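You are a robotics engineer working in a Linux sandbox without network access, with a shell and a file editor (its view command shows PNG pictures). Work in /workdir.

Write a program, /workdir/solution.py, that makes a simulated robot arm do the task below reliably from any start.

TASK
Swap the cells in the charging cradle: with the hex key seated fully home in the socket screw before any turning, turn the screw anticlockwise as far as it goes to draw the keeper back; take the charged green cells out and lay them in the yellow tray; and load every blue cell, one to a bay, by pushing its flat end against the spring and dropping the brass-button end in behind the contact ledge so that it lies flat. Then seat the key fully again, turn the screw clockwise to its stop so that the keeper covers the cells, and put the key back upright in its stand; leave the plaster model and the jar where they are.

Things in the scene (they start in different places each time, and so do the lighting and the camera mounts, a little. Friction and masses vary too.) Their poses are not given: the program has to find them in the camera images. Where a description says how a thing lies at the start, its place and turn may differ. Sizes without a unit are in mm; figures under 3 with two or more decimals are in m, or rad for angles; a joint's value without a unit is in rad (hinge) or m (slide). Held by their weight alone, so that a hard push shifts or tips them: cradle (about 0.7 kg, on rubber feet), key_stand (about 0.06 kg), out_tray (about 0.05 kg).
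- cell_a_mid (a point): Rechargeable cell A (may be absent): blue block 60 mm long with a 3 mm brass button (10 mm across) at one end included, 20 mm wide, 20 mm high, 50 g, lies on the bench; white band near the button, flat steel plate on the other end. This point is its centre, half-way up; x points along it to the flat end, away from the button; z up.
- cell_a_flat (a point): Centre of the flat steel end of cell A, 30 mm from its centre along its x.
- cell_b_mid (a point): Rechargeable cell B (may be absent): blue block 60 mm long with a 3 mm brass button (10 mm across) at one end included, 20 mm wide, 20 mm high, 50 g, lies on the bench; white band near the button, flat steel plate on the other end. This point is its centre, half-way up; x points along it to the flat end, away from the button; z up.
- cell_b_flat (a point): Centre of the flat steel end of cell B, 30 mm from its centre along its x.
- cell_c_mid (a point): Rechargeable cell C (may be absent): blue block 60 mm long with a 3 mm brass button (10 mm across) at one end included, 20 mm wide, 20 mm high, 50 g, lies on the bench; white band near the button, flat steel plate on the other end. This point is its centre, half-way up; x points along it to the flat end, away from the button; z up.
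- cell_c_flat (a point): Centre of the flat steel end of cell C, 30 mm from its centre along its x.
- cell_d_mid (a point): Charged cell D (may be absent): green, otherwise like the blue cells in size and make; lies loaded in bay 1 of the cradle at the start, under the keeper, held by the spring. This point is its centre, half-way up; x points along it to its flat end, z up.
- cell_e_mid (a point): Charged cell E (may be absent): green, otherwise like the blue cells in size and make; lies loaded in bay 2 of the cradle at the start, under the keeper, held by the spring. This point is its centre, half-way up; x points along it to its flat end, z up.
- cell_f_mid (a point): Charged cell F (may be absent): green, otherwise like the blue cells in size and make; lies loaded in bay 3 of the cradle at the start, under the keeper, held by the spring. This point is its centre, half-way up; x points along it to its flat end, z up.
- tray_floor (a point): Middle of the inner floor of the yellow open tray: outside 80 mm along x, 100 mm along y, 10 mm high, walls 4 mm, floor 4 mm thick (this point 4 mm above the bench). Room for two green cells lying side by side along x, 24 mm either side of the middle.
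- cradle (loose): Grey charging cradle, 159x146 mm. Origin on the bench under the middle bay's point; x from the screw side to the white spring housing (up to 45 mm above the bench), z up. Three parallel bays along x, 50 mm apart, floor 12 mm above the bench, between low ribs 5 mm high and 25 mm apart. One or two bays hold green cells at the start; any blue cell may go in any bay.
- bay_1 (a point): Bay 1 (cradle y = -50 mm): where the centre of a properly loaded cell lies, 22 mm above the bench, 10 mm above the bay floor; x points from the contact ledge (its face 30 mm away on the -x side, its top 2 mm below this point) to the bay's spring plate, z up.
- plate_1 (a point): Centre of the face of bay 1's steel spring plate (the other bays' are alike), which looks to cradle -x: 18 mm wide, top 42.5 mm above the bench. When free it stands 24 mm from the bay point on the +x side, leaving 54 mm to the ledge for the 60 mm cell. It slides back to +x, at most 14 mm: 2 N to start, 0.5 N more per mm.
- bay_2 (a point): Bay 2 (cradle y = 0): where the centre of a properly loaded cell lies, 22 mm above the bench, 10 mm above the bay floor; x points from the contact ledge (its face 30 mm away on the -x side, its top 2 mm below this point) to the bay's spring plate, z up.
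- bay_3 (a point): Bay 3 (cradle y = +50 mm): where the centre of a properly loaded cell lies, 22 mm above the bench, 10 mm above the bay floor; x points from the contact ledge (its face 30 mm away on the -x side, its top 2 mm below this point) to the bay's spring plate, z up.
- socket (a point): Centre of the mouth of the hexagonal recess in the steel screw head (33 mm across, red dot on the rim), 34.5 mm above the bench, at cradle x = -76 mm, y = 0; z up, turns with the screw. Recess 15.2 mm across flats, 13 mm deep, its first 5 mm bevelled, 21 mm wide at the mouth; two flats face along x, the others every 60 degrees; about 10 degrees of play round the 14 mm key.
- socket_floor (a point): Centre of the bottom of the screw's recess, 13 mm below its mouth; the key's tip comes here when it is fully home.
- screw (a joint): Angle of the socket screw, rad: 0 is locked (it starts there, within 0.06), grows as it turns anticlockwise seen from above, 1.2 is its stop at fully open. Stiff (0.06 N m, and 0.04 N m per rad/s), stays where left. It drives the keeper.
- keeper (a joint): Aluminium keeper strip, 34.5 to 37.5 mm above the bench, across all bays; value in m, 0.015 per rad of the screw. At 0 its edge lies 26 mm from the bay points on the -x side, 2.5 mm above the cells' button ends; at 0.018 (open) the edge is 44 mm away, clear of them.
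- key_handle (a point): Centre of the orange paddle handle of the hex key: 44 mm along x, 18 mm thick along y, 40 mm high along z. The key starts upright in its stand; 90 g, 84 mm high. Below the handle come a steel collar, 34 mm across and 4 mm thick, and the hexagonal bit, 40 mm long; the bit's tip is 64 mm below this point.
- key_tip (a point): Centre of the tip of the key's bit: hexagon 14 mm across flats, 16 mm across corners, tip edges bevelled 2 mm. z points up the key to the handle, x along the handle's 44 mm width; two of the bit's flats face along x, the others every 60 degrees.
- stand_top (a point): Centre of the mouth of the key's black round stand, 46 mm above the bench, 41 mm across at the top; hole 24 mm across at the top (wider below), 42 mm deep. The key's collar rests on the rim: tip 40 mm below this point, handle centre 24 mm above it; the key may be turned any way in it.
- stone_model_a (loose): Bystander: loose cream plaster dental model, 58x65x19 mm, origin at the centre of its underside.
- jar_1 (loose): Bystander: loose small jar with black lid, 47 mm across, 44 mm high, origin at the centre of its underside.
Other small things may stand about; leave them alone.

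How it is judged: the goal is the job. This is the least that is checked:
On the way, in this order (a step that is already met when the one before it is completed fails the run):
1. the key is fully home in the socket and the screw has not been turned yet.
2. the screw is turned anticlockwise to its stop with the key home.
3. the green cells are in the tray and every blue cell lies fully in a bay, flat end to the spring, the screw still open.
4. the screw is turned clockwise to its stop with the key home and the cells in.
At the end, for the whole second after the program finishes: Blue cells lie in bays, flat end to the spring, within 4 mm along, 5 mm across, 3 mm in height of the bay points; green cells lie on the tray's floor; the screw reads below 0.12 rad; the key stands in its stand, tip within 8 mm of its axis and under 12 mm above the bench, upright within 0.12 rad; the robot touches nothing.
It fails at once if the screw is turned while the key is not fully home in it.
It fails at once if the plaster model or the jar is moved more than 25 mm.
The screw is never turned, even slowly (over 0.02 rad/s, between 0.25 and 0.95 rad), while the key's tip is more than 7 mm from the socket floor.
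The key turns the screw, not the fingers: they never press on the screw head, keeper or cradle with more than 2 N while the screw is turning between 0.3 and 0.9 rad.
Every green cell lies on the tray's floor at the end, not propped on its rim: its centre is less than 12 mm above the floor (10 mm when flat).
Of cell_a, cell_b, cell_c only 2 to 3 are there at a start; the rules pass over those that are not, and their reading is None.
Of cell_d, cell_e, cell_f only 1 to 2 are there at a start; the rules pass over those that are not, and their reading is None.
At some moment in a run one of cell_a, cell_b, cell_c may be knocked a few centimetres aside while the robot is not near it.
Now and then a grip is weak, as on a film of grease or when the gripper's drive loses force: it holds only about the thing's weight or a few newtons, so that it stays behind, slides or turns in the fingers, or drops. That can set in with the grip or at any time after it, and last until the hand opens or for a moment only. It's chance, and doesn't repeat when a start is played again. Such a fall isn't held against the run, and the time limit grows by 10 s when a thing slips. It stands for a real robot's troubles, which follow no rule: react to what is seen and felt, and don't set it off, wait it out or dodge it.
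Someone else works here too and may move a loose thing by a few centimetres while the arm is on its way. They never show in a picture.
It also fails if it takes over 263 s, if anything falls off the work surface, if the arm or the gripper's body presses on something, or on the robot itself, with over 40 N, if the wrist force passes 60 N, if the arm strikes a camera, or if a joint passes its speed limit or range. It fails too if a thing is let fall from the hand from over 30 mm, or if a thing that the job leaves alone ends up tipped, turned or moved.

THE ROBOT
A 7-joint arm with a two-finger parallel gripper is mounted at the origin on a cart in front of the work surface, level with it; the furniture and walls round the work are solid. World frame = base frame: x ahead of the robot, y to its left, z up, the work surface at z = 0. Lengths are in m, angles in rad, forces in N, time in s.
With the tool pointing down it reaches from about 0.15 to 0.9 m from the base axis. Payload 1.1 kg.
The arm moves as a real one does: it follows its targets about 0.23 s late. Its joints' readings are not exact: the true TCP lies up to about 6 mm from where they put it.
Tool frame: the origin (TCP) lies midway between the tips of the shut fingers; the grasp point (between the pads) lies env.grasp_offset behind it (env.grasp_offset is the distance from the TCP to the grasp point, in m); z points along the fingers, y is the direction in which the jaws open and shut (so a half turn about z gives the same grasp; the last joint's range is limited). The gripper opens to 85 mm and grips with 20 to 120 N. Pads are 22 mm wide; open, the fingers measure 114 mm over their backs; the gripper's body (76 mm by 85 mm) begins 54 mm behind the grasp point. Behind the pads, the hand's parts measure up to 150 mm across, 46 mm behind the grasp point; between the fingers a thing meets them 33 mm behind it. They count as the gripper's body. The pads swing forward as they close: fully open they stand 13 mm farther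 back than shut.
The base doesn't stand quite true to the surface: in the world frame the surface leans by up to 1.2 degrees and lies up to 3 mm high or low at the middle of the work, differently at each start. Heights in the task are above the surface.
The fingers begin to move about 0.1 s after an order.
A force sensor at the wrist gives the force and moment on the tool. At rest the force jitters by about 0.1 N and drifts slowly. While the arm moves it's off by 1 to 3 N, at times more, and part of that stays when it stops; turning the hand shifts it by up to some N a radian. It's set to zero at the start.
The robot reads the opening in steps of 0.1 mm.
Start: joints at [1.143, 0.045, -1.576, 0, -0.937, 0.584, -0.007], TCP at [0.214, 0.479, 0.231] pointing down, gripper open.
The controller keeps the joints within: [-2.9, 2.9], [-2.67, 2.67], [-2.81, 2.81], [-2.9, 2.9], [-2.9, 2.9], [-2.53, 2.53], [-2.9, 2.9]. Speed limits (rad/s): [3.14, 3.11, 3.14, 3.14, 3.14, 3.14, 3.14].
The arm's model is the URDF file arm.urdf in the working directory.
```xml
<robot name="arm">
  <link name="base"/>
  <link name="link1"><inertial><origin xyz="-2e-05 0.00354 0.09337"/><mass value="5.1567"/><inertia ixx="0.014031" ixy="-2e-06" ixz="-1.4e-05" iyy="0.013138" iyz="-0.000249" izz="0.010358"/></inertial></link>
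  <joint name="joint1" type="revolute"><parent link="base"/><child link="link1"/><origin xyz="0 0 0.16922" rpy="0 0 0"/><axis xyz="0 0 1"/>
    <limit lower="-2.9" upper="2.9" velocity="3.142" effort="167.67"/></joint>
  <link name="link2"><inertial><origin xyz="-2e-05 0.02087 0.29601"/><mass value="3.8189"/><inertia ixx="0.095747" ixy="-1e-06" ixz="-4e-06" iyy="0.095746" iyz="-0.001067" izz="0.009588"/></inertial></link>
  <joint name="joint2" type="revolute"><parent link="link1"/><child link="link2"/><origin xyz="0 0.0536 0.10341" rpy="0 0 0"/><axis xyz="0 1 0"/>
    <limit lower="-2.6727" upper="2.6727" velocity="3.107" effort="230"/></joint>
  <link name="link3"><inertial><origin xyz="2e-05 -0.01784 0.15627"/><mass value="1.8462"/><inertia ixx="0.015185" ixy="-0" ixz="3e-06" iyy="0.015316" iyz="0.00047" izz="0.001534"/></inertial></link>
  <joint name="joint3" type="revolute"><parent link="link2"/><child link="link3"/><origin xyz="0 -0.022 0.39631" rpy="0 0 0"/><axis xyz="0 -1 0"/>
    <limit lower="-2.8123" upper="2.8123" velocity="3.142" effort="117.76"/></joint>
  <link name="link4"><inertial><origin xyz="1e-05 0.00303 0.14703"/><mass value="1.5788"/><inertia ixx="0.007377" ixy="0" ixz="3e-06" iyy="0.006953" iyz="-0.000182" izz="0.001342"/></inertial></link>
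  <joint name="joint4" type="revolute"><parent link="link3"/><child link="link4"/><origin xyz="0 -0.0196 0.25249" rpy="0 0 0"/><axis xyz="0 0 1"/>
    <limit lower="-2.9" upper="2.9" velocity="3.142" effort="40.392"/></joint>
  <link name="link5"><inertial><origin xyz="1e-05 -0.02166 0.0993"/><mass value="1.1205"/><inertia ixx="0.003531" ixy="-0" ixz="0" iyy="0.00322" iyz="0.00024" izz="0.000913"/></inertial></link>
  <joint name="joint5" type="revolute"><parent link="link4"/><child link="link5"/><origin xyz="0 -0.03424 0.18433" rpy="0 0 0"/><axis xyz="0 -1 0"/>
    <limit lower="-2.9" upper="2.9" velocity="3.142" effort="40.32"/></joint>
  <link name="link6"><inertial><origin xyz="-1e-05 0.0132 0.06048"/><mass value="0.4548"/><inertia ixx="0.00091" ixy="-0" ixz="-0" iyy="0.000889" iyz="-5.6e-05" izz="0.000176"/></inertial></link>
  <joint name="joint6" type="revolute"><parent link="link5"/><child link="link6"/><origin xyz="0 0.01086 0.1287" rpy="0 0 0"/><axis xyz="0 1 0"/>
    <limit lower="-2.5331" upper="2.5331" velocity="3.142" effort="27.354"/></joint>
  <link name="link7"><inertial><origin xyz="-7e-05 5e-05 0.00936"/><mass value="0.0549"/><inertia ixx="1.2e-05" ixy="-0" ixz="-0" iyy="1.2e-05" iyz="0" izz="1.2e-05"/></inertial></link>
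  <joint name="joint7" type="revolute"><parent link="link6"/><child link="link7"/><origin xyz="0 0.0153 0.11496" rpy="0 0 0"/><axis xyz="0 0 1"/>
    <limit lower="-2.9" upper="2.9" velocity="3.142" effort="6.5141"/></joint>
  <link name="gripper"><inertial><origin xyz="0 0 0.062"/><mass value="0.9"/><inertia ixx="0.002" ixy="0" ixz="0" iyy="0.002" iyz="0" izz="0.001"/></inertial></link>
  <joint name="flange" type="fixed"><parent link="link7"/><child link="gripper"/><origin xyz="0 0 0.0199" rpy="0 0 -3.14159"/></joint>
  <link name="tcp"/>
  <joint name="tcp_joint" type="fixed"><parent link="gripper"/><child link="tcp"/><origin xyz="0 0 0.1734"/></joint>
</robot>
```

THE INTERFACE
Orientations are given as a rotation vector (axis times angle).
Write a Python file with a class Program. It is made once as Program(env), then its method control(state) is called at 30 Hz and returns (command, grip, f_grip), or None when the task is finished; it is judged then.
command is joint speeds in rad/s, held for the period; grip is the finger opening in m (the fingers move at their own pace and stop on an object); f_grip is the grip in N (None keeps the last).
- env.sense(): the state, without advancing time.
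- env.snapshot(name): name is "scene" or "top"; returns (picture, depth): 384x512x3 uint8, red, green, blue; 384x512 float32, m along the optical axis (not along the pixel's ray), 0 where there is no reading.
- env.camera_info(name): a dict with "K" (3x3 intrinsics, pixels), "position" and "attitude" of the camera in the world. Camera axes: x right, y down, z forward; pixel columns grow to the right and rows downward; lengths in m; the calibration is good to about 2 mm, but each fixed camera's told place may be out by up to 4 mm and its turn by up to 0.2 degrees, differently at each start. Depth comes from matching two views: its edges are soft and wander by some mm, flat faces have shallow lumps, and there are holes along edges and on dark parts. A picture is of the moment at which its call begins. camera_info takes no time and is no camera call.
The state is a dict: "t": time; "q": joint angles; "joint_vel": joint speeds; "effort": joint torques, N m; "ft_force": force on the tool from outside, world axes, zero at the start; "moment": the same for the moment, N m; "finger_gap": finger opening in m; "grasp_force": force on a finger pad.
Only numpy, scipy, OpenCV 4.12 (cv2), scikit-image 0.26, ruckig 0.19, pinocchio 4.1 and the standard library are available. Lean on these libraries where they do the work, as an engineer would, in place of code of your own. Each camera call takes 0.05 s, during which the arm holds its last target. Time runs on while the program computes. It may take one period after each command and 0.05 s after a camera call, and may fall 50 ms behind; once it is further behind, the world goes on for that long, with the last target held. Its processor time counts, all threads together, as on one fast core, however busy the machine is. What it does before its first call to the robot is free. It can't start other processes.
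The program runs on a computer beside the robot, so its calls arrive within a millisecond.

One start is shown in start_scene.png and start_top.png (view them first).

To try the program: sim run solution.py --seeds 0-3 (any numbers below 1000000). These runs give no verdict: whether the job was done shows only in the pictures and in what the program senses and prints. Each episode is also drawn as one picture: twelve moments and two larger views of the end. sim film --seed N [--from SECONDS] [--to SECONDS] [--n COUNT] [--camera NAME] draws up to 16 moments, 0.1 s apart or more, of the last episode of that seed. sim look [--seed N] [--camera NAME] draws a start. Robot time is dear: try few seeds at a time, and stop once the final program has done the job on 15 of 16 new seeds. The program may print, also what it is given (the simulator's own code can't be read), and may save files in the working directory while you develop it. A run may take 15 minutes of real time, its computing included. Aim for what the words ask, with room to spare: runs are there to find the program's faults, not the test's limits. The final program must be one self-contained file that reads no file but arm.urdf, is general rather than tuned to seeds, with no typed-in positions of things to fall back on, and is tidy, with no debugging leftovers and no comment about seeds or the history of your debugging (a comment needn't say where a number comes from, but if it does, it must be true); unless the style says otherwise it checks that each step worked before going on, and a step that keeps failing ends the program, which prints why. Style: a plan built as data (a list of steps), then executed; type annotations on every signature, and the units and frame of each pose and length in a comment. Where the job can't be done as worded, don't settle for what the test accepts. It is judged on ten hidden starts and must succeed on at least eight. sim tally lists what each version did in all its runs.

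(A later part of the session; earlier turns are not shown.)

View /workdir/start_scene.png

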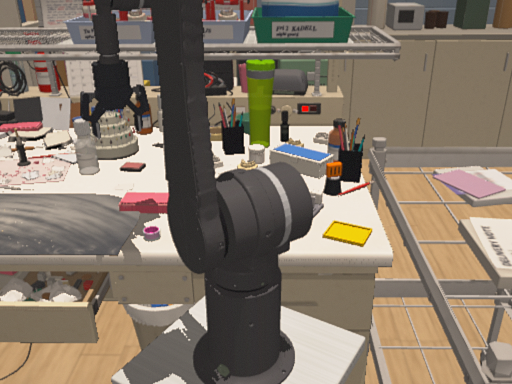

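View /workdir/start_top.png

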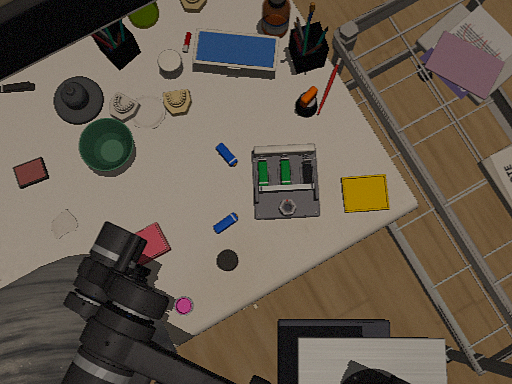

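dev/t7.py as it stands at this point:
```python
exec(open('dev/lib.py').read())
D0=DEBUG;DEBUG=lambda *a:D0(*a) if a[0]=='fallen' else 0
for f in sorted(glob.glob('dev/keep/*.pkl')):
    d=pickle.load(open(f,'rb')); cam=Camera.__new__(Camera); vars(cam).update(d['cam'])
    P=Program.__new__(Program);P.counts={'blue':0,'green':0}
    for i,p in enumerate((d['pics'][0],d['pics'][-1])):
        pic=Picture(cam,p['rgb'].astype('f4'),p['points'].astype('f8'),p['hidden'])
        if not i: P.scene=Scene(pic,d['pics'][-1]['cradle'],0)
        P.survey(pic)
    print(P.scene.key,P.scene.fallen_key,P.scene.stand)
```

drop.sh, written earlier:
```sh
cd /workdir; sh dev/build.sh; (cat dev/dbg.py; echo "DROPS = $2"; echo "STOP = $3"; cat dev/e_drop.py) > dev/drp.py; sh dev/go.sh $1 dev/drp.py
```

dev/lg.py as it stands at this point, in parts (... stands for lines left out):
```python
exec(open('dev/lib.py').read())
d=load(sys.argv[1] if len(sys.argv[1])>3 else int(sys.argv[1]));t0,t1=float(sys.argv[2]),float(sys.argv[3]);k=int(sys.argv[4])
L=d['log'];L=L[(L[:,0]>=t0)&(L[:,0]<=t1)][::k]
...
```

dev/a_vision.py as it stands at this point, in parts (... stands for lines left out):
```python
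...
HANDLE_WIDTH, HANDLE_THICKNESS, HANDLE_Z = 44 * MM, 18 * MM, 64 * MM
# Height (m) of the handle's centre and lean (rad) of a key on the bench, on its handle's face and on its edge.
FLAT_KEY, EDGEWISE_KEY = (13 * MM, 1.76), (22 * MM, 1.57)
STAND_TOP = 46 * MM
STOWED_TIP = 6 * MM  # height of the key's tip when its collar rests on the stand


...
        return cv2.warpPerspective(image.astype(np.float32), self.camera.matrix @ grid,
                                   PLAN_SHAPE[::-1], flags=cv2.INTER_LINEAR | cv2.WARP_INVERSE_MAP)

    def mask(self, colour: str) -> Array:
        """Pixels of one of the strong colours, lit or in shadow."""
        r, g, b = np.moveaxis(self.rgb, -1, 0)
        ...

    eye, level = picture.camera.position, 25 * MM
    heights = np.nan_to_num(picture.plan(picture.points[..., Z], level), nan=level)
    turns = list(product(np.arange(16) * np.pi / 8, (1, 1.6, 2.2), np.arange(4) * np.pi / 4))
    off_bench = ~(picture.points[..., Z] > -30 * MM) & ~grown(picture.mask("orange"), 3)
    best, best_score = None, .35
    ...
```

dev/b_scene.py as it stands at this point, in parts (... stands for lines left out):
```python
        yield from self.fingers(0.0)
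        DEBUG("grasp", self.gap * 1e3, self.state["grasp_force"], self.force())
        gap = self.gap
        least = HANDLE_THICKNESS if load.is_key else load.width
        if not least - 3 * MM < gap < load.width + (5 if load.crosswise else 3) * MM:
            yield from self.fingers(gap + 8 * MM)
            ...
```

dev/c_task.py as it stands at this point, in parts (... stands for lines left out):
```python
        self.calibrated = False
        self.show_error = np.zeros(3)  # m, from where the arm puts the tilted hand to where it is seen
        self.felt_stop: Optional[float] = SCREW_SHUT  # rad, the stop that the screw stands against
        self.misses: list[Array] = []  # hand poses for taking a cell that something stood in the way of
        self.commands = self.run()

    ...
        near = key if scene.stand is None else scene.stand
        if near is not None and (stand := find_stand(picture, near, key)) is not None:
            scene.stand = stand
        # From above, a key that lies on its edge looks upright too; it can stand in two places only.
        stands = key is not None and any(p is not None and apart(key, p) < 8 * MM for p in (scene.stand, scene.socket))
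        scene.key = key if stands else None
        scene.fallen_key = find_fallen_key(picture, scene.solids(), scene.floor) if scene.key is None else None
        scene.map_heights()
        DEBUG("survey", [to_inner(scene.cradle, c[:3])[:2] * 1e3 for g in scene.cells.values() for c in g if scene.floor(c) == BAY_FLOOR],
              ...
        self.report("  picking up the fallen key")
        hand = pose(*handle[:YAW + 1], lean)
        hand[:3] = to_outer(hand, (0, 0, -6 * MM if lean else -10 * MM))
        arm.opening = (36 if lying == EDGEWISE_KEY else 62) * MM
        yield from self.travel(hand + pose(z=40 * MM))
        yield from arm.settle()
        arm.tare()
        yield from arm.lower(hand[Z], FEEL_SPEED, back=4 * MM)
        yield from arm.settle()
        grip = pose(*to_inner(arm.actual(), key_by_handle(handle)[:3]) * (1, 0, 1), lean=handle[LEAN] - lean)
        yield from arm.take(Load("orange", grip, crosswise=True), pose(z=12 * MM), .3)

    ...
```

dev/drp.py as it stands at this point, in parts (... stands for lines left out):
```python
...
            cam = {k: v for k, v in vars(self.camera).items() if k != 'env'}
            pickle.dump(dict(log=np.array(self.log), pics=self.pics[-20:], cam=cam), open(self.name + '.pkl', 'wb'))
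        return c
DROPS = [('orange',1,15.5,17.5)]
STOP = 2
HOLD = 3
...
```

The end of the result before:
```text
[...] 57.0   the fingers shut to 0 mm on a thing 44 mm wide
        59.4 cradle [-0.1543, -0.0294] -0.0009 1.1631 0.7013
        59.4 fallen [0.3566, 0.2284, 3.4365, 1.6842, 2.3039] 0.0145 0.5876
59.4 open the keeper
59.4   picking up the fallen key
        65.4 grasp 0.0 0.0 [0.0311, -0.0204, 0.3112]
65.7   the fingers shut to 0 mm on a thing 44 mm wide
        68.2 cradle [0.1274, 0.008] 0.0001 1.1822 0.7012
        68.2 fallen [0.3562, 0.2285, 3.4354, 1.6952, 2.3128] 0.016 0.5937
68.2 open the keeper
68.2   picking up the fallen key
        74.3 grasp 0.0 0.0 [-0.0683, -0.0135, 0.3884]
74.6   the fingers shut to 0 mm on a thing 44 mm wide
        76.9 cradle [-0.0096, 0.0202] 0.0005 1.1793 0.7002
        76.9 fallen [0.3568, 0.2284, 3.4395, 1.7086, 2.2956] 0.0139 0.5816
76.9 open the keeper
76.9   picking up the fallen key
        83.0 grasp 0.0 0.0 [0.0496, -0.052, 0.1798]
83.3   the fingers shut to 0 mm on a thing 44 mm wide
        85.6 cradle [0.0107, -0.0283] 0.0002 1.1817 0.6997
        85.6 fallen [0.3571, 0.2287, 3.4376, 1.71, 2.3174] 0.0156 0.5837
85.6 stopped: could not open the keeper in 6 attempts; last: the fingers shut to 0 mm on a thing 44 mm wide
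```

```bash
cd /workdir && cp dev/runs/*1247.pkl dev/runs/*1785.pkl dev/keep; python dev/lg.py 1785 45.5 48.5 6; python - <<'E'
exec(open('dev/lib.py').read())
ims=[]
for r,t,c in (('1247',43.7,(.564,.19,.05)),('1247',58.4,(.496,.397,.03)),('1247',74,(.55,.118,.03)),('1785',42.3,(.357,.229,.02))):
    d=load(r);p=min(d['pics'],key=lambda p:abs(p['t']-t));ims.append(overlay(p['pic'],[],c,450,6,'%.1f'%p['t']))
    m=p['pic'].mask('orange')&(np.linalg.norm(p['pic'].points[...,:2]-c[:2],axis=-1)<.06);print(np.percentile(p['pic'].points[m][:,2],[5,25,50,75,95]))
sheet(ims,4)
E
```

View /workdir/pics/a.png

```text
t | target xyz yaw | actual xyz | q7 | F lat(moment), Fz | twist | raw F | gap grip
 45.52 |  357.0  228.6 124.0  0.304 |  332.9  234.4 126.0 |  0.235 |   0.5  -0.0   0.5 |  0.001 |   2.1   0.1  -0.2 | 62.1  0
 45.72 |  357.0  228.6 109.8  0.304 |  352.4  229.7 125.0 |  0.224 |   0.2   0.0   0.4 | -0.012 |   0.2  -0.1  -0.2 | 62.1  0
 45.92 |  357.0  228.6  61.6  0.304 |  359.3  231.1 115.0 |  0.221 |   0.2   0.1   2.0 | -0.004 |   0.2  -0.5   1.4 | 62.1  0
 46.12 |  357.0  228.6  43.0  0.304 |  357.9  229.7  74.1 |  0.221 |   0.2   0.1  -0.3 | -0.001 |  -0.6  -0.3  -1.0 | 62.1  0
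 46.32 |  357.0  228.6  43.0  0.304 |  356.5  228.4  49.2 |  0.220 |   0.1   0.0  -0.1 |  0.004 |   0.7   0.3  -0.7 | 62.1  0
 46.52 |  357.0  228.6  43.0  0.304 |  358.0  229.2  45.3 |  0.220 |   0.2   0.0   0.6 | -0.011 |  -0.1   0.8  -0.1 | 62.1  0
 46.72 |  357.0  228.6  39.4  0.304 |  358.0  229.2  44.1 |  0.220 |  -0.0   0.0  -0.3 | -0.017 |   0.2   1.0  -0.3 | 62.1  0
 46.92 |  357.0  228.6  35.0  0.304 |  357.8  229.0  40.9 |  0.220 |  -0.0  -0.0   0.4 |  0.013 |   0.4  -0.1   0.4 | 62.1  0
 47.12 |  357.0  228.6  43.6  0.304 |  358.2  229.0  39.2 |  0.220 |  -0.9  -1.2   9.4 |  0.057 |  -0.1  -2.7   9.4 | 62.1  5
 47.32 |  357.0  228.6  43.6  0.304 |  357.1  228.4  41.6 |  0.220 |  -0.0   0.0   0.1 |  0.007 |   0.4   0.1   0.1 | 62.1  0
 47.52 |  357.0  228.6  43.6  0.304 |  357.5  228.7  43.2 |  0.220 |   0.0   0.1  -0.4 | -0.003 |   0.5   0.5  -0.3 | 62.1  0
 47.72 |  357.0  228.6  43.6  0.304 |  357.7  228.8  43.9 |  0.220 |   0.1   0.0  -0.6 |  0.003 |  -0.1   0.9  -0.6 | 53.7  0
 47.92 |  357.0  228.6  43.6  0.304 |  357.7  228.8  44.0 |  0.220 |   0.1  -0.0  -0.6 |  0.010 |   0.1   0.1  -0.6 | 23.8  0
 48.12 |  357.0  228.6  43.6  0.304 |  357.6  228.8  44.1 |  0.220 |   0.1   0.0  -0.5 |  0.009 |   0.0   0.3  -0.4 |  0.0  0
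 48.32 |  357.0  228.6  43.6  0.304 |  357.6  228.8  44.1 |  0.220 |  -0.0   0.0  -0.6 |  0.014 |  -0.1   0.4  -0.6 |  0.0  0
[0.0424 0.0591 0.0692 0.0778 0.0853]
[0.0327 0.0543 0.0669 0.0746 0.0795]
[0.0464 0.0592 0.0677 0.0739 0.0773]
[0.0112 0.0158 0.0195 0.0229 0.0322]
```

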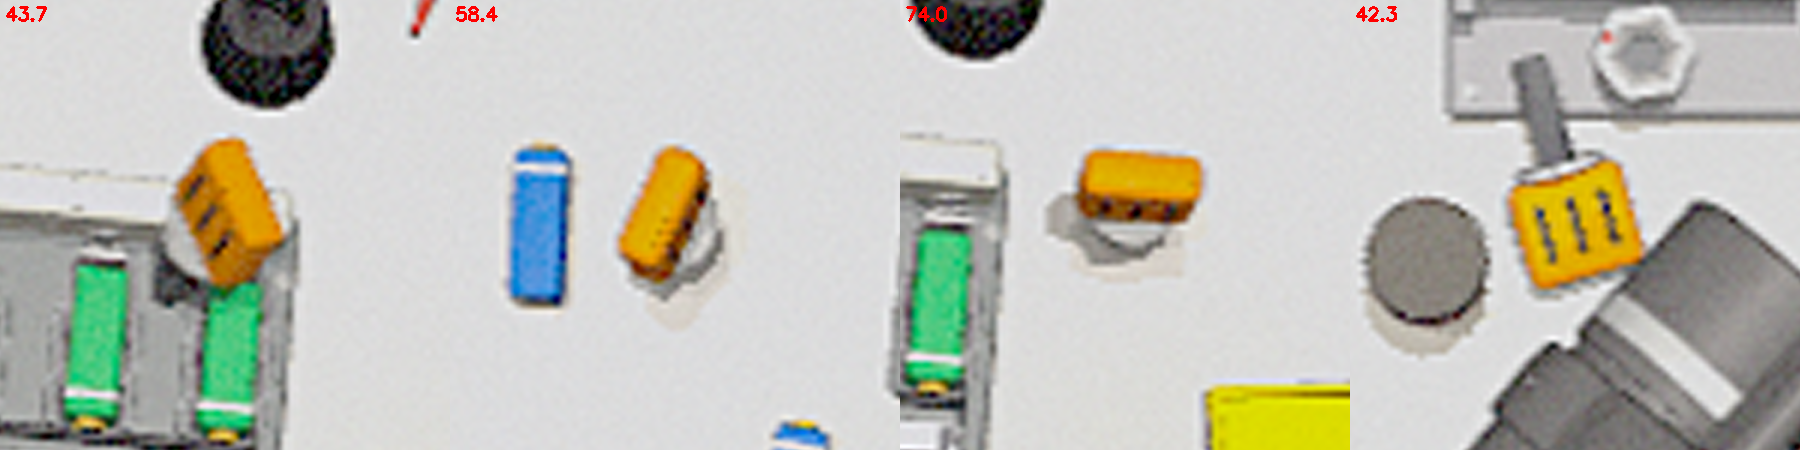

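```bash
cd /workdir && python - <<'E'
exec(open('dev/ed.py').read())
edit('dev/a_vision.py',[
("(1, 1.6, 2.2), np.arange(4)","(.45, 1, 1.6, 2.2), np.arange(4)"),
('''    def mask(self''','''    def height_at(self, point: Array) -> float:
        """The height (m) that the depth image reads round the pixel of a point."""
        u, v = np.round(self.camera.project(point)).astype(int)
        return float(np.median(np.nan_to_num(self.points[v - 2:v + 3, u - 2:u + 3, Z])))

    def mask(self'''),
("STAND_TOP = 46 * MM\n","BIT_WIDTH = 14 * MM\nSTAND_TOP = 46 * MM\n"),
])
edit('dev/b_scene.py',[("least = HANDLE_THICKNESS if load.is_key else load.width","least = BIT_WIDTH if load.is_key and load.crosswise else load.width")])
edit('dev/c_task.py',[
(("        # From above, a key that lies","        scene.fallen_key ="),'''        # From above, a key that lies on its edge looks upright too, but it is low and out of its places.
        held = key is not None and any(p is not None and apart(key, p) < 8 * MM for p in (scene.stand, scene.socket))
        tall = key is not None and picture.height_at(to_outer(key, (0, 0, HANDLE_Z + 15 * MM))) > 58 * MM
        scene.key = key if held or tall else None
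'''),
("""        arm.opening = (36 if lying == EDGEWISE_KEY else 62) * MM
""","""        arm.opening = (36 if lying == EDGEWISE_KEY else 62) * MM
        if any(apart(hand, miss) < 12 * MM for miss in self.misses):  # no room beside the handle: take the bit
            bit = to_outer(key_by_handle(handle), (0, 0, 24 * MM))
            hand, lean, arm.opening = pose(*bit[:2], max(bit[Z] - 10 * MM, 3 * MM), handle[YAW]), 0.0, 32 * MM
"""),
("""        yield from arm.lower(hand[Z], FEEL_SPEED, back=4 * MM)
        yield from arm.settle()
""","""        contact = yield from arm.lower(hand[Z], FEEL_SPEED, back=4 * MM)
        if contact is not None and contact[Z] > hand[Z] + 15 * MM:
            self.misses.append(hand)
        yield from arm.settle()
"""),
("hand poses for taking a cell that something stood","hand poses for a grasp that something stood"),
])
E
python dev/t7.py;  sh dev/drop.sh 7,24 "[('orange',1,15.5,17.5)]" 2 3 | grep -v drawn; grep -hE "weak|stick|stow|fallen|grip |grasp|lay \[|^[0-9]" dev/runs/*.txt | cut -c1-150; sed -n '/^class Program/,$p' dev/c_task.py | head -330
```

```text
     fallen [0.4462 0.2077 1.6066 0.377  1.4442] 0.0212 0.6224
None [0.4462 0.2077 0.0212 1.6066 0.377  0.    ] [0.6478 0.1695 0.     0.     0.     0.    ]
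     fallen [0.4966 0.1622 2.2333 0.6216 1.4628] 0.0375 0.7174
None [0.4966 0.1622 0.0375 2.2333 0.6216 0.    ] [0.6331 0.2064 0.     0.     0.     0.    ]
     fallen [ 0.5366  0.1076  2.7385  2.1369 -0.0208] 0.0227 0.725
None [0.5366 0.1076 0.022  2.7385 1.57   0.    ] [0.6417 0.1246 0.     0.     0.     0.    ]
     fallen [0.5541 0.1088 1.6716 1.2221 0.0467] 0.0298 0.8663
None [0.5541 0.1088 0.022  1.6716 1.57   0.    ] [0.6042 0.0745 0.     0.     0.     0.    ]
     fallen [0.6412 0.0555 0.7137 1.5741 0.0669] 0.0302 0.5474
None [0.6412 0.0555 0.022  0.7137 1.57   0.    ] [0.6037 0.074  0.     0.     0.     0.    ]
     fallen [0.4289 0.16   4.7066 1.0144 0.0027] 0.1312 0.7037
None [0.4289 0.16   0.1312 4.7066 1.0144 0.    ] [0.6809 0.1818 0.     0.     0.     0.    ]
[0.4986 0.3945 0.006  1.9593 0.     0.    ] None [0.6485 0.1694 0.     0.     0.     0.    ]
     fallen [0.3571 0.2286 3.4412 1.7145 2.3   ] 0.0156 0.5859
None [0.3571 0.2286 0.013  3.4412 1.76   0.    ] [0.6363 0.2413 0.     0.     0.     0.    ]
seed 7: ran (66.56 s, 5.21 s of it while the program computed)
  peaks (forces smoothed over 0.04 s; joint_speed as a share of its limit): {'wrist_N': 23.29, 'joint_speed': 0.65}; upsets: ['cell_b knocked at 37.0 s']
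  printed:
    dev/runs/1799228626334
    [['orange', 1, 17.184]]
       1.5 s  match the arm to the camera
      12.8 s  open the keeper
            DROP 37.7 [0.45  0.246 0.132 0.004 0.    0.879]
      40.9 s    the load slipped out of the fingers
      43.7 s  open the keeper
      43.7 s    picking up the fallen key
      64.6 s  lay green cell 1 in the tray
seed 24: ran (123.82 s, 14.27 s of it while the program computed)
  peaks (forces smoothed over 0.04 s; joint_speed as a share of its limit): {'wrist_N': 15.52, 'joint_speed': 0.76}; upsets: ['out_tray was moved 35 mm at 15.1 s', 'cell_b knocked at 28.8 s']
  printed:
    dev/runs/1799228626362
    [['orange', 1, 16.178]]
       1.5 s  match the arm to the camera
      13.3 s  open the keeper
            DROP 36.7 [0.42  0.204 0.128 0.907 0.    0.437]
      39.9 s    the load slipped out of the fingers
      44.1 s  open the keeper
      44.1 s    picking up the fallen key
      64.1 s  open the keeper
      64.1 s    picking up the fallen key
      81.5 s  open the keeper
      81.5 s    picking up the fallen key
      99.2 s  open the keeper
      99.2 s    picking up the fallen key
     121.8 s  lay green cell 1 in the tray
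2 run
1.5 match the arm to the camera
12.8 open the keeper
        20.5 grasp 16.936 59.2797 [0.0339, 0.115, 1.194]
        23.9 grip orange [-1.7511, -2.5668, 0.0118] 0.8714
        37.9 grip orange [-1.2335, -1.6872, 0.0227] 0.8009
40.9   the load slipped out of the fingers
        43.7 fallen [0.5651, 0.1899, 5.39, 0.3321, 1.2747] 0.0649 0.8926
43.7 open the keeper
43.7   picking up the fallen key
        51.4 grasp 45.114 59.2045 [-2.2895, 1.2094, 12.1098]
        54.4 grip orange [-1.0193, 4.6024, 0.0435] 0.5778
        54.4 grip again orange [-0.6783, 4.3377, 0.076] 0.5055
        60.9 stow [1.0447, 0.3053, -2.3919]
64.6 lay green cell 1 in the tray
1.5 match the arm to the camera
13.3 open the keeper
        20.5 grasp 17.082 58.9165 [-0.7294, -0.8653, 4.5892]
        23.9 grip orange [0.2247, -0.9063, -0.001] 0.811
        37.8 grip orange [0.8879, -0.3485, 0.003] -1.9594
        37.8 grip again orange [0.671, -15.3102, 0.6507] -0.5065
39.9   the load slipped out of the fingers
        44.1 fallen [0.3452, 0.1921, 4.2871, 1.7229, 2.0264] 0.013 0.7459
44.1 open the keeper
44.1   picking up the fallen key
        52.2 grasp 42.778 61.6205 [-0.9391, -1.9303, 12.7451]
        60.8 lay [0.6208, 0.3525, -1.6772]
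        64.1 fallen [0.5143, 0.3551, 1.8893, 1.742, 1.6428] 0.013 0.7628
64.1 open the keeper
64.1   picking up the fallen key
        72.0 grasp 42.632 62.322 [-0.564, -1.6531, 11.2558]
        78.3 lay [0.7373, 0.044, 2.019]
        81.5 fallen [0.5111, 0.0922, 1.431, 1.7637, 1.6131] 0.013 0.7352
81.5 open the keeper
81.5   picking up the fallen key
        89.2 grasp 42.778 61.9061 [-1.2191, -1.1976, 11.7153]
        95.9 lay [0.6286, 0.3497, -1.6979]
        99.2 fallen [0.5146, 0.3546, 1.8721, 1.7705, 1.6285] 0.013 0.7741
99.2 open the keeper
99.2   picking up the fallen key
        107.3 grasp 42.486 63.0001 [0.3356, -3.5869, 3.7323]
        110.9 grip orange [0.643, -2.3531, -0.0374] 0.647
        118.1 stow None
121.8 lay green cell 1 in the tray
class Program:
    def __init__(self, env: Any) -> None:
        cv2.setNumThreads(1)
        self.camera = Camera(env)
        self.arm = Arm(self.camera, env.sense())
        self.scene: Scene
        self.counts = {"blue": 0, "green": 0}
        self.calibrated = False
        self.show_error = np.zeros(3)  # m, from where the arm puts the tilted hand to where it is seen
        self.felt_stop: Optional[float] = SCREW_SHUT  # rad, the stop that the screw stands against
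        self.misses: list[Array] = []  # hand poses for a grasp that something stood in the way of
        self.commands = self.run()

    def control(self, state: dict[str, Any]) -> Optional[Command]:
        self.arm.sense(state)
        return next(self.commands, None)

    # The plan and its execution.

    def plan(self) -> list[Step]:
        greens, blues = (range(1, self.counts[colour] + 1) for colour in ("green", "blue"))
        return [
            Step("match the arm to the camera", self.calibrate, lambda: self.calibrated),
            Step("open the keeper", partial(self.work_screw, SCREW_OPEN), partial(self.screw_is_at, SCREW_OPEN)),
            *[Step(f"lay green cell {n} in the tray", self.unload_cell, partial(self.has_unloaded, n)) for n in greens],
            *[Step(f"load blue cell {n}", self.load_cell, partial(self.has_loaded, n)) for n in blues],
            Step("put stray cells right", self.put_cell_right, self.cells_are_swapped),
            Step("shut the keeper", partial(self.work_screw, SCREW_SHUT), partial(self.screw_is_at, SCREW_SHUT)),
        ]

    def run(self) -> Action:
        try:
            yield from self.first_look()
            for step in self.plan():
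                yield from self.execute(step)
            if not self.cells_are_swapped():
                raise Fault("the last look does not show every cell in its place")
            self.report("finished")
        except Fault as fault:
            self.report(f"stopped: {fault}")
        yield from self.arm.settle()

    def execute(self, step: Step) -> Action:
        why = ""
        for _ in range(ATTEMPTS):
            if step.done():
                break
            self.report(step.name)
            try:
                yield from step.act()
                why = "the look afterwards does not show it done"
            except Fault as fault:
                why = str(fault)
                self.report(f"  {why}")
            yield from self.stand_back()
        if not step.done():
            raise Fault(f"could not {step.name} in {ATTEMPTS} attempts; last: {why}")

    def report(self, text: str) -> None:
        print(f"{self.arm.state['t']:6.1f} s  {text}")

    def screw_is_at(self, stop: float) -> bool:
        return self.felt_stop == stop and abs(self.scene.screw - stop) < .12 and self.scene.key_is_stowed()

    def has_unloaded(self, count: int) -> bool:
        return sum(map(self.scene.is_in_tray, self.scene.cells["green"])) >= count

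    def has_loaded(self, count: int) -> bool:
        return sum(map(self.scene.is_loaded, self.scene.cells["blue"])) >= count

    def cells_are_swapped(self) -> bool:
        return self.has_unloaded(self.counts["green"]) and self.has_loaded(self.counts["blue"])

    # Looking.

    def seen_hand(self) -> Array:
        """The pose at which the camera sees the hand."""
        return self.arm.actual() + pose(*self.show_error)

    def look(self) -> Action:
        """Take a picture once the arm stands still."""
        yield from self.arm.settle()
        gap, load = self.arm.gap, self.arm.load
        hand = finger_model(gap, -1) + finger_model(gap, 1) + GRIPPER_BODY
        return self.camera.picture(placed(self.seen_hand(), hand + (placed(load.grip, load.solids) if load else [])))

    def show_pose(self, hand: Array) -> Array:
        """The pose hand, tilted so that the camera sees the fingers and their load."""
        ray = hand[:3] - self.camera.position
        return hand + pose(tilt=SHOW_ANGLE + np.arctan2(ray[Y], -ray[Z]))

    def park_pose(self) -> Array:
        """Straight under the camera, where the arm hides nothing that lies further out."""
        return pose(*self.camera.position[:2], .12, yaw=.5)

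    def first_look(self) -> Action:
        self.arm.opening = 0.0
        yield from self.arm.move(self.park_pose() + pose(z=.05))
        picture = yield from self.look()
        cradle, screw, score = fit_cradle(picture, search_cradle(picture, np.arange(36) * np.pi / 18), [SCREW_SHUT])
        if score < .45:
            raise Fault("the cradle is not to be seen")
        cradle[YAW] = wrap(cradle[YAW])
        self.scene = Scene(picture, cradle, screw)
        self.survey(picture)
        self.counts = {colour: len(cells) for colour, cells in self.scene.cells.items()}
        if not (all(self.counts.values()) and self.scene.key is not None and self.scene.tray is not None):
            raise Fault(f"the cells ({self.counts}), the key or the tray are not to be seen")

    def track_cradle(self, picture: Picture, partly_hidden: bool = False) -> None:
        """Bring the cradle's pose up to date, searching for it if it is not where it was."""
        scene = self.scene
        screws = [scene.screw] if partly_hidden else np.linspace(SCREW_SHUT, SCREW_OPEN, 5)
        cradle, screw, score = fit_cradle(picture, scene.cradle, screws)
        DEBUG("cradle", to_inner(scene.cradle, cradle[:3])[:2] * 1e3, cradle[YAW] - scene.cradle[YAW], screw, score)
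        if score < .6 or apart(cradle, scene.cradle) > 3 * MM:
            guess = search_cradle(picture, scene.cradle[YAW] + np.linspace(-.6, .6, 9))
            cradle, screw, score = max((cradle, screw, score), fit_cradle(picture, guess, screws), key=lambda f: f[2])
            DEBUG("cradle again", to_inner(scene.cradle, cradle[:3])[:2] * 1e3, cradle[YAW] - scene.cradle[YAW], screw, score)
        if score < .3:
            raise Fault("the cradle is not to be seen")
        if not partly_hidden:
            scene.cradle, scene.screw, scene.cradle_slid = cradle, screw, apart(cradle, scene.cradle) > 2.5 * MM
        elif apart(cradle, scene.cradle) > 3 * MM or abs(cradle[YAW] - scene.cradle[YAW]) > .04:
            self.report("  the cradle has been moved")
            scene.cradle = cradle

    def survey(self, picture: Picture) -> None:
        """Find everything anew in a picture taken from the park pose."""
        scene = self.scene
        scene.picture = picture
        self.track_cradle(picture)
        scene.tray = find_tray(picture)
        scene.cells = {colour: find_cells(picture, colour, scene.floor) for colour in self.counts}
        key = find_upright_key(picture, STOWED_TIP)
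        if key is not None and apart(key, scene.socket) < 25 * MM:
            key = find_upright_key(picture, SOCKET_FLOOR)
        near = key if scene.stand is None else scene.stand
        if near is not None and (stand := find_stand(picture, near, key)) is not None:
            scene.stand = stand
        # From above, a key that lies on its edge looks upright too, but it is low and out of its places.
        held = key is not None and any(p is not None and apart(key, p) < 8 * MM for p in (scene.stand, scene.socket))
        tall = key is not None and picture.height_at(to_outer(key, (0, 0, HANDLE_Z + 15 * MM))) > 58 * MM
        scene.key = key if held or tall else None
        scene.fallen_key = find_fallen_key(picture, scene.solids(), scene.floor) if scene.key is None else None
        scene.map_heights()
        DEBUG("survey", [to_inner(scene.cradle, c[:3])[:2] * 1e3 for g in scene.cells.values() for c in g if scene.floor(c) == BAY_FLOOR],
              [to_inner(scene.tray, c[:3])[:2] * 1e3 for g in scene.cells.values() for c in g if scene.floor(c) == TRAY_FLOOR])

    def check_grip(self, picture: Picture) -> bool:
        """Measure how the load sits in the tilted hand; False if that cannot be made out."""
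        load = self.arm.load
        others = [s for c in self.scene.cells.get(load.colour, []) for s in placed(c, load.solids)]
        grip = find_grip(picture, self.seen_hand(), load, grown(self.camera.outline(others), 2))
        if grip is not None:
            load.grip = grip
        return grip is not None

    # Getting about.

    def travel(self, goal: Array) -> Action:
        """Go to the hand pose goal over the top of whatever is on the way."""
        arm = self.arm
        hang = 12 * MM + (np.linalg.norm(arm.load.grip[:3]) if arm.load and arm.load.is_key else 0)
        z = self.scene.highest_between(arm.target, goal) + hang + 18 * MM
        yield from arm.rise(z)
        yield from arm.move(goal + pose(z=max(z - goal[Z], 0)))
        yield from arm.move(goal)

    def stand_back(self) -> Action:
        """Put away whatever is in the hand, clear the camera's view and survey the work."""
        arm = self.arm
        for _ in range(ATTEMPTS):
            try:
                if arm.load:
                    can_stand_up = arm.load.is_key and abs(arm.load.grip[LEAN]) < 1.05
                    yield from self.stow_key() if can_stand_up else self.set_down()
                yield from arm.rise(arm.target[Z] + 10 * MM, .5)
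                for beside in (pose(), pose(-.03, -.09)):  # the parked hand may hide something
                    yield from self.travel(self.park_pose() + beside)
                    self.survey((yield from self.look()))
                    if all(len(self.scene.cells[colour]) >= count for colour, count in self.counts.items()) \
                            and (self.scene.key is not None or self.scene.fallen_key is not None):
                        break
                return
            except Fault as fault:
                why = str(fault)
                self.report(f"  {why}")
        raise Fault(f"could not clear the hand and the view; last: {why}")

    def calibrate(self) -> Action:
        """Find the arm's error: in height by touching the bench, across by showing the fingertips."""
        arm = self.arm
        spot = self.scene.free_spot(self.scene.socket, 42 * MM)
        yield from self.travel(spot + pose(z=50 * MM))
        yield from arm.fingers(0.0)
        yield from arm.move(spot + pose(z=20 * MM))
        yield from arm.settle()
        arm.tare()
        contact = yield from arm.lower(-18 * MM, 1.3 * TOUCH_SPEED, 2.5, 2 * MM)
        if contact is None:
            raise Fault("no bench was felt")
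        arm.correct(np.array([0, 0, -contact[Z]]))
        # Held on the camera's ray to the spot, the fingertips are seen against bare bench.
        show = self.show_pose(pose(*(spot[:3] + (self.camera.position - spot[:3]) * .09 / self.camera.position[Z])))
        yield from arm.rise(show[Z])
        yield from self.travel(show)
        error = find_fingertips((yield from self.look()), arm.actual())
        if error is None:
            raise Fault("the fingertips are not to be seen")
        arm.correct(np.append(error, 0))
        DEBUG("shift", spot, arm.shift * 1e3)
        self.calibrated = True

    # The key and the screw.

    def work_screw(self, stop: float) -> Action:
        """Fetch the key, seat it and turn the screw against a stop (rad); standing back stows the key."""
        if self.scene.fallen_key is not None:
            yield from self.rescue_key()
            return
        yield from self.fetch_key()
        if self.felt_stop == stop and abs(self.scene.screw - stop) < .12:
            return
        self.scene.screw = self.scene.screw if self.felt_stop is None else (self.scene.screw + self.felt_stop) / 2
        yield from self.seat_key(wrap(self.scene.screw, np.pi / 3, .1 if stop == SCREW_OPEN else .6))
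        stopped = yield from self.turn_screw(stop)
        yield from self.withdraw_key()
        if not stopped:
            raise Fault("the screw's stop was not felt where it should be")

    def fetch_key(self) -> Action:
        arm, scene = self.arm, self.scene
        if scene.key is None:
            raise Fault("the key is not to be seen")
        key = scene.key.copy()
        key[YAW] = arm.reachable_yaw(key, np.pi)
        arm.opening = 50 * MM
        yield from self.travel(pose(key[X] - 10 * MM, key[Y] - 80 * MM, key[Z] + .115, key[YAW], tilt=.25))
        again = find_upright_key((yield from self.look()), key[Z])
        if again is None:
            raise Fault("the key is no longer to be seen")
        if apart(again, key) > 4 * MM:
            self.report("  the key has been moved")
            key = pose(*again[:3], arm.reachable_yaw(again, np.pi))
            scene.stand = pose(*key[:2]) if key[Z] == STOWED_TIP else scene.stand
        load = Load("orange", KEY_GRIP.copy())
        hand = load.hand_for(key)
        yield from arm.move(hand + pose(z=55 * MM))
        yield from arm.move(hand + pose(z=40 * MM))
        yield from arm.settle()
        arm.tare()
        if (yield from arm.lower(hand[Z], FEEL_SPEED, back=3 * MM)) is not None:
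            raise Fault("the fingers met something on their way to the key")
        load.grip[Z] = key[Z] - arm.actual()[Z]
        if key[Z] == STOWED_TIP:
            yield from arm.take(load, pose(z=25 * MM), .4)
        else:  # it was left in the socket; squared up and free of side force it comes out cleanly
            yield from arm.grasp(load)
            askew = wrap(scene.cradle[YAW] + scene.screw - key[YAW], np.pi / 3)
            for turn in [askew / 15] * 15 + [0] * 15:
                yield from self.twist_key(turn, hand[Z])
            yield from self.withdraw_key()
        scene.key = None
        yield from arm.rise(hand[Z] + 60 * MM, .6)
        scene.map_heights()

    def rescue_key(self) -> Action:
        """Pick up the fallen key; standing back then puts it in its stand, or else lays it on the bench.

        A key that lies handily is taken with the hand leaned over its handle, so that leaning the
        other way stands it up. Any other is taken from above, to be laid down handily first.
        """
        arm, scene = self.arm, self.scene
        handle = scene.fallen_key.copy()
        handle[YAW] = wrap(handle[YAW], about=bearing(handle))
        lean, turn = 0.0, abs(handle[YAW] - bearing(handle))
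        lying = (handle[Z], handle[LEAN])
        if lying in (FLAT_KEY, EDGEWISE_KEY) and .9 < turn < 2.3 and self.rescue_room(handle) > 3 * MM:
            lean = handle[LEAN] / 2
        elif turn > WRIST_RANGE:
            handle[YAW], handle[LEAN] = wrap(handle[YAW] + np.pi, about=bearing(handle)), -handle[LEAN]
        self.report("  picking up the fallen key")
        hand = pose(*handle[:YAW + 1], lean)
        hand[:3] = to_outer(hand, (0, 0, -6 * MM if lean else -10 * MM))
        arm.opening = (36 if lying == EDGEWISE_KEY else 62) * MM
        if any(apart(hand, miss) < 12 * MM for miss in self.misses):  # no room beside the handle: take the bit
            bit = to_outer(key_by_handle(handle), (0, 0, 24 * MM))
            hand, lean, arm.opening = pose(*bit[:2], max(bit[Z] - 10 * MM, 3 * MM), handle[YAW]), 0.0, 32 * MM
        yield from self.travel(hand + pose(z=40 * MM))
        yield from arm.settle()
        arm.tare()
        contact = yield from arm.lower(hand[Z], FEEL_SPEED, back=4 * MM)
        if contact is not None and contact[Z] > hand[Z] + 15 * MM:
            self.misses.append(hand)
        yield from arm.settle()
        grip = pose(*to_inner(arm.actual(), key_by_handle(handle)[:3]) * (1, 0, 1), lean=handle[LEAN] - lean)
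        yield from arm.take(Load("orange", grip, crosswise=True), pose(z=12 * MM), .3)
        arm.load.crosswise = arm.gap > HANDLE_THICKNESS + 5 * MM

    def rescue_room(self, handle: Array) -> float:
        """The gap (m) between other things and the hand when leaned over a lying key with its handle at this pose."""
        points = self.scene.obstacles(handle)
        x, y, _ = to_inner(pose(*handle[:2], yaw=handle[YAW]), points).T
        others = points[(x < -70 * MM) | (x > 30 * MM) | (abs(y) > 30 * MM)]
        return hand_clearance(pose(*handle[:LEAN], handle[LEAN] / 2), 62 * MM, others)

    def seat_key(self, turned: float) -> Action:
        """Put the key fully home in the socket, its handle at the yaw turned (rad) in the cradle frame."""
        arm, scene = self.arm, self.scene
        load = arm.load
        for _ in range(2):
            yield from self.travel(self.show_pose(pose(*scene.socket[:2], .13, scene.cradle[YAW] + turned)))
            picture = yield from self.look()
            if not self.check_grip(picture) or abs(load.grip[LEAN]) > .05 or abs(load.grip[X]) > 8 * MM \
                    or abs(load.grip[Z] - KEY_GRIP[Z]) > 9 * MM:
                raise Fault("the key sits badly in the fingers")
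            self.track_cradle(picture, partly_hidden=True)
            home = load.hand_for(offset(scene.socket, yaw=turned))
            if (yield from self.feel_for_socket(home)):
                return
            yield from arm.rise(home[Z] + SOCKET_DEPTH + 10 * MM, .1)
        raise Fault("the key does not go home")

    def feel_for_socket(self, home: Array) -> Action:
        """Feel the key's way into the socket; True if it meets the floor, as it should at the hand pose home."""
        arm = self.arm
        yield from arm.move(home + pose(z=SOCKET_DEPTH + 25 * MM))
        yield from arm.move(home + pose(z=SOCKET_DEPTH + 10 * MM), .5)
        yield from arm.settle()
```

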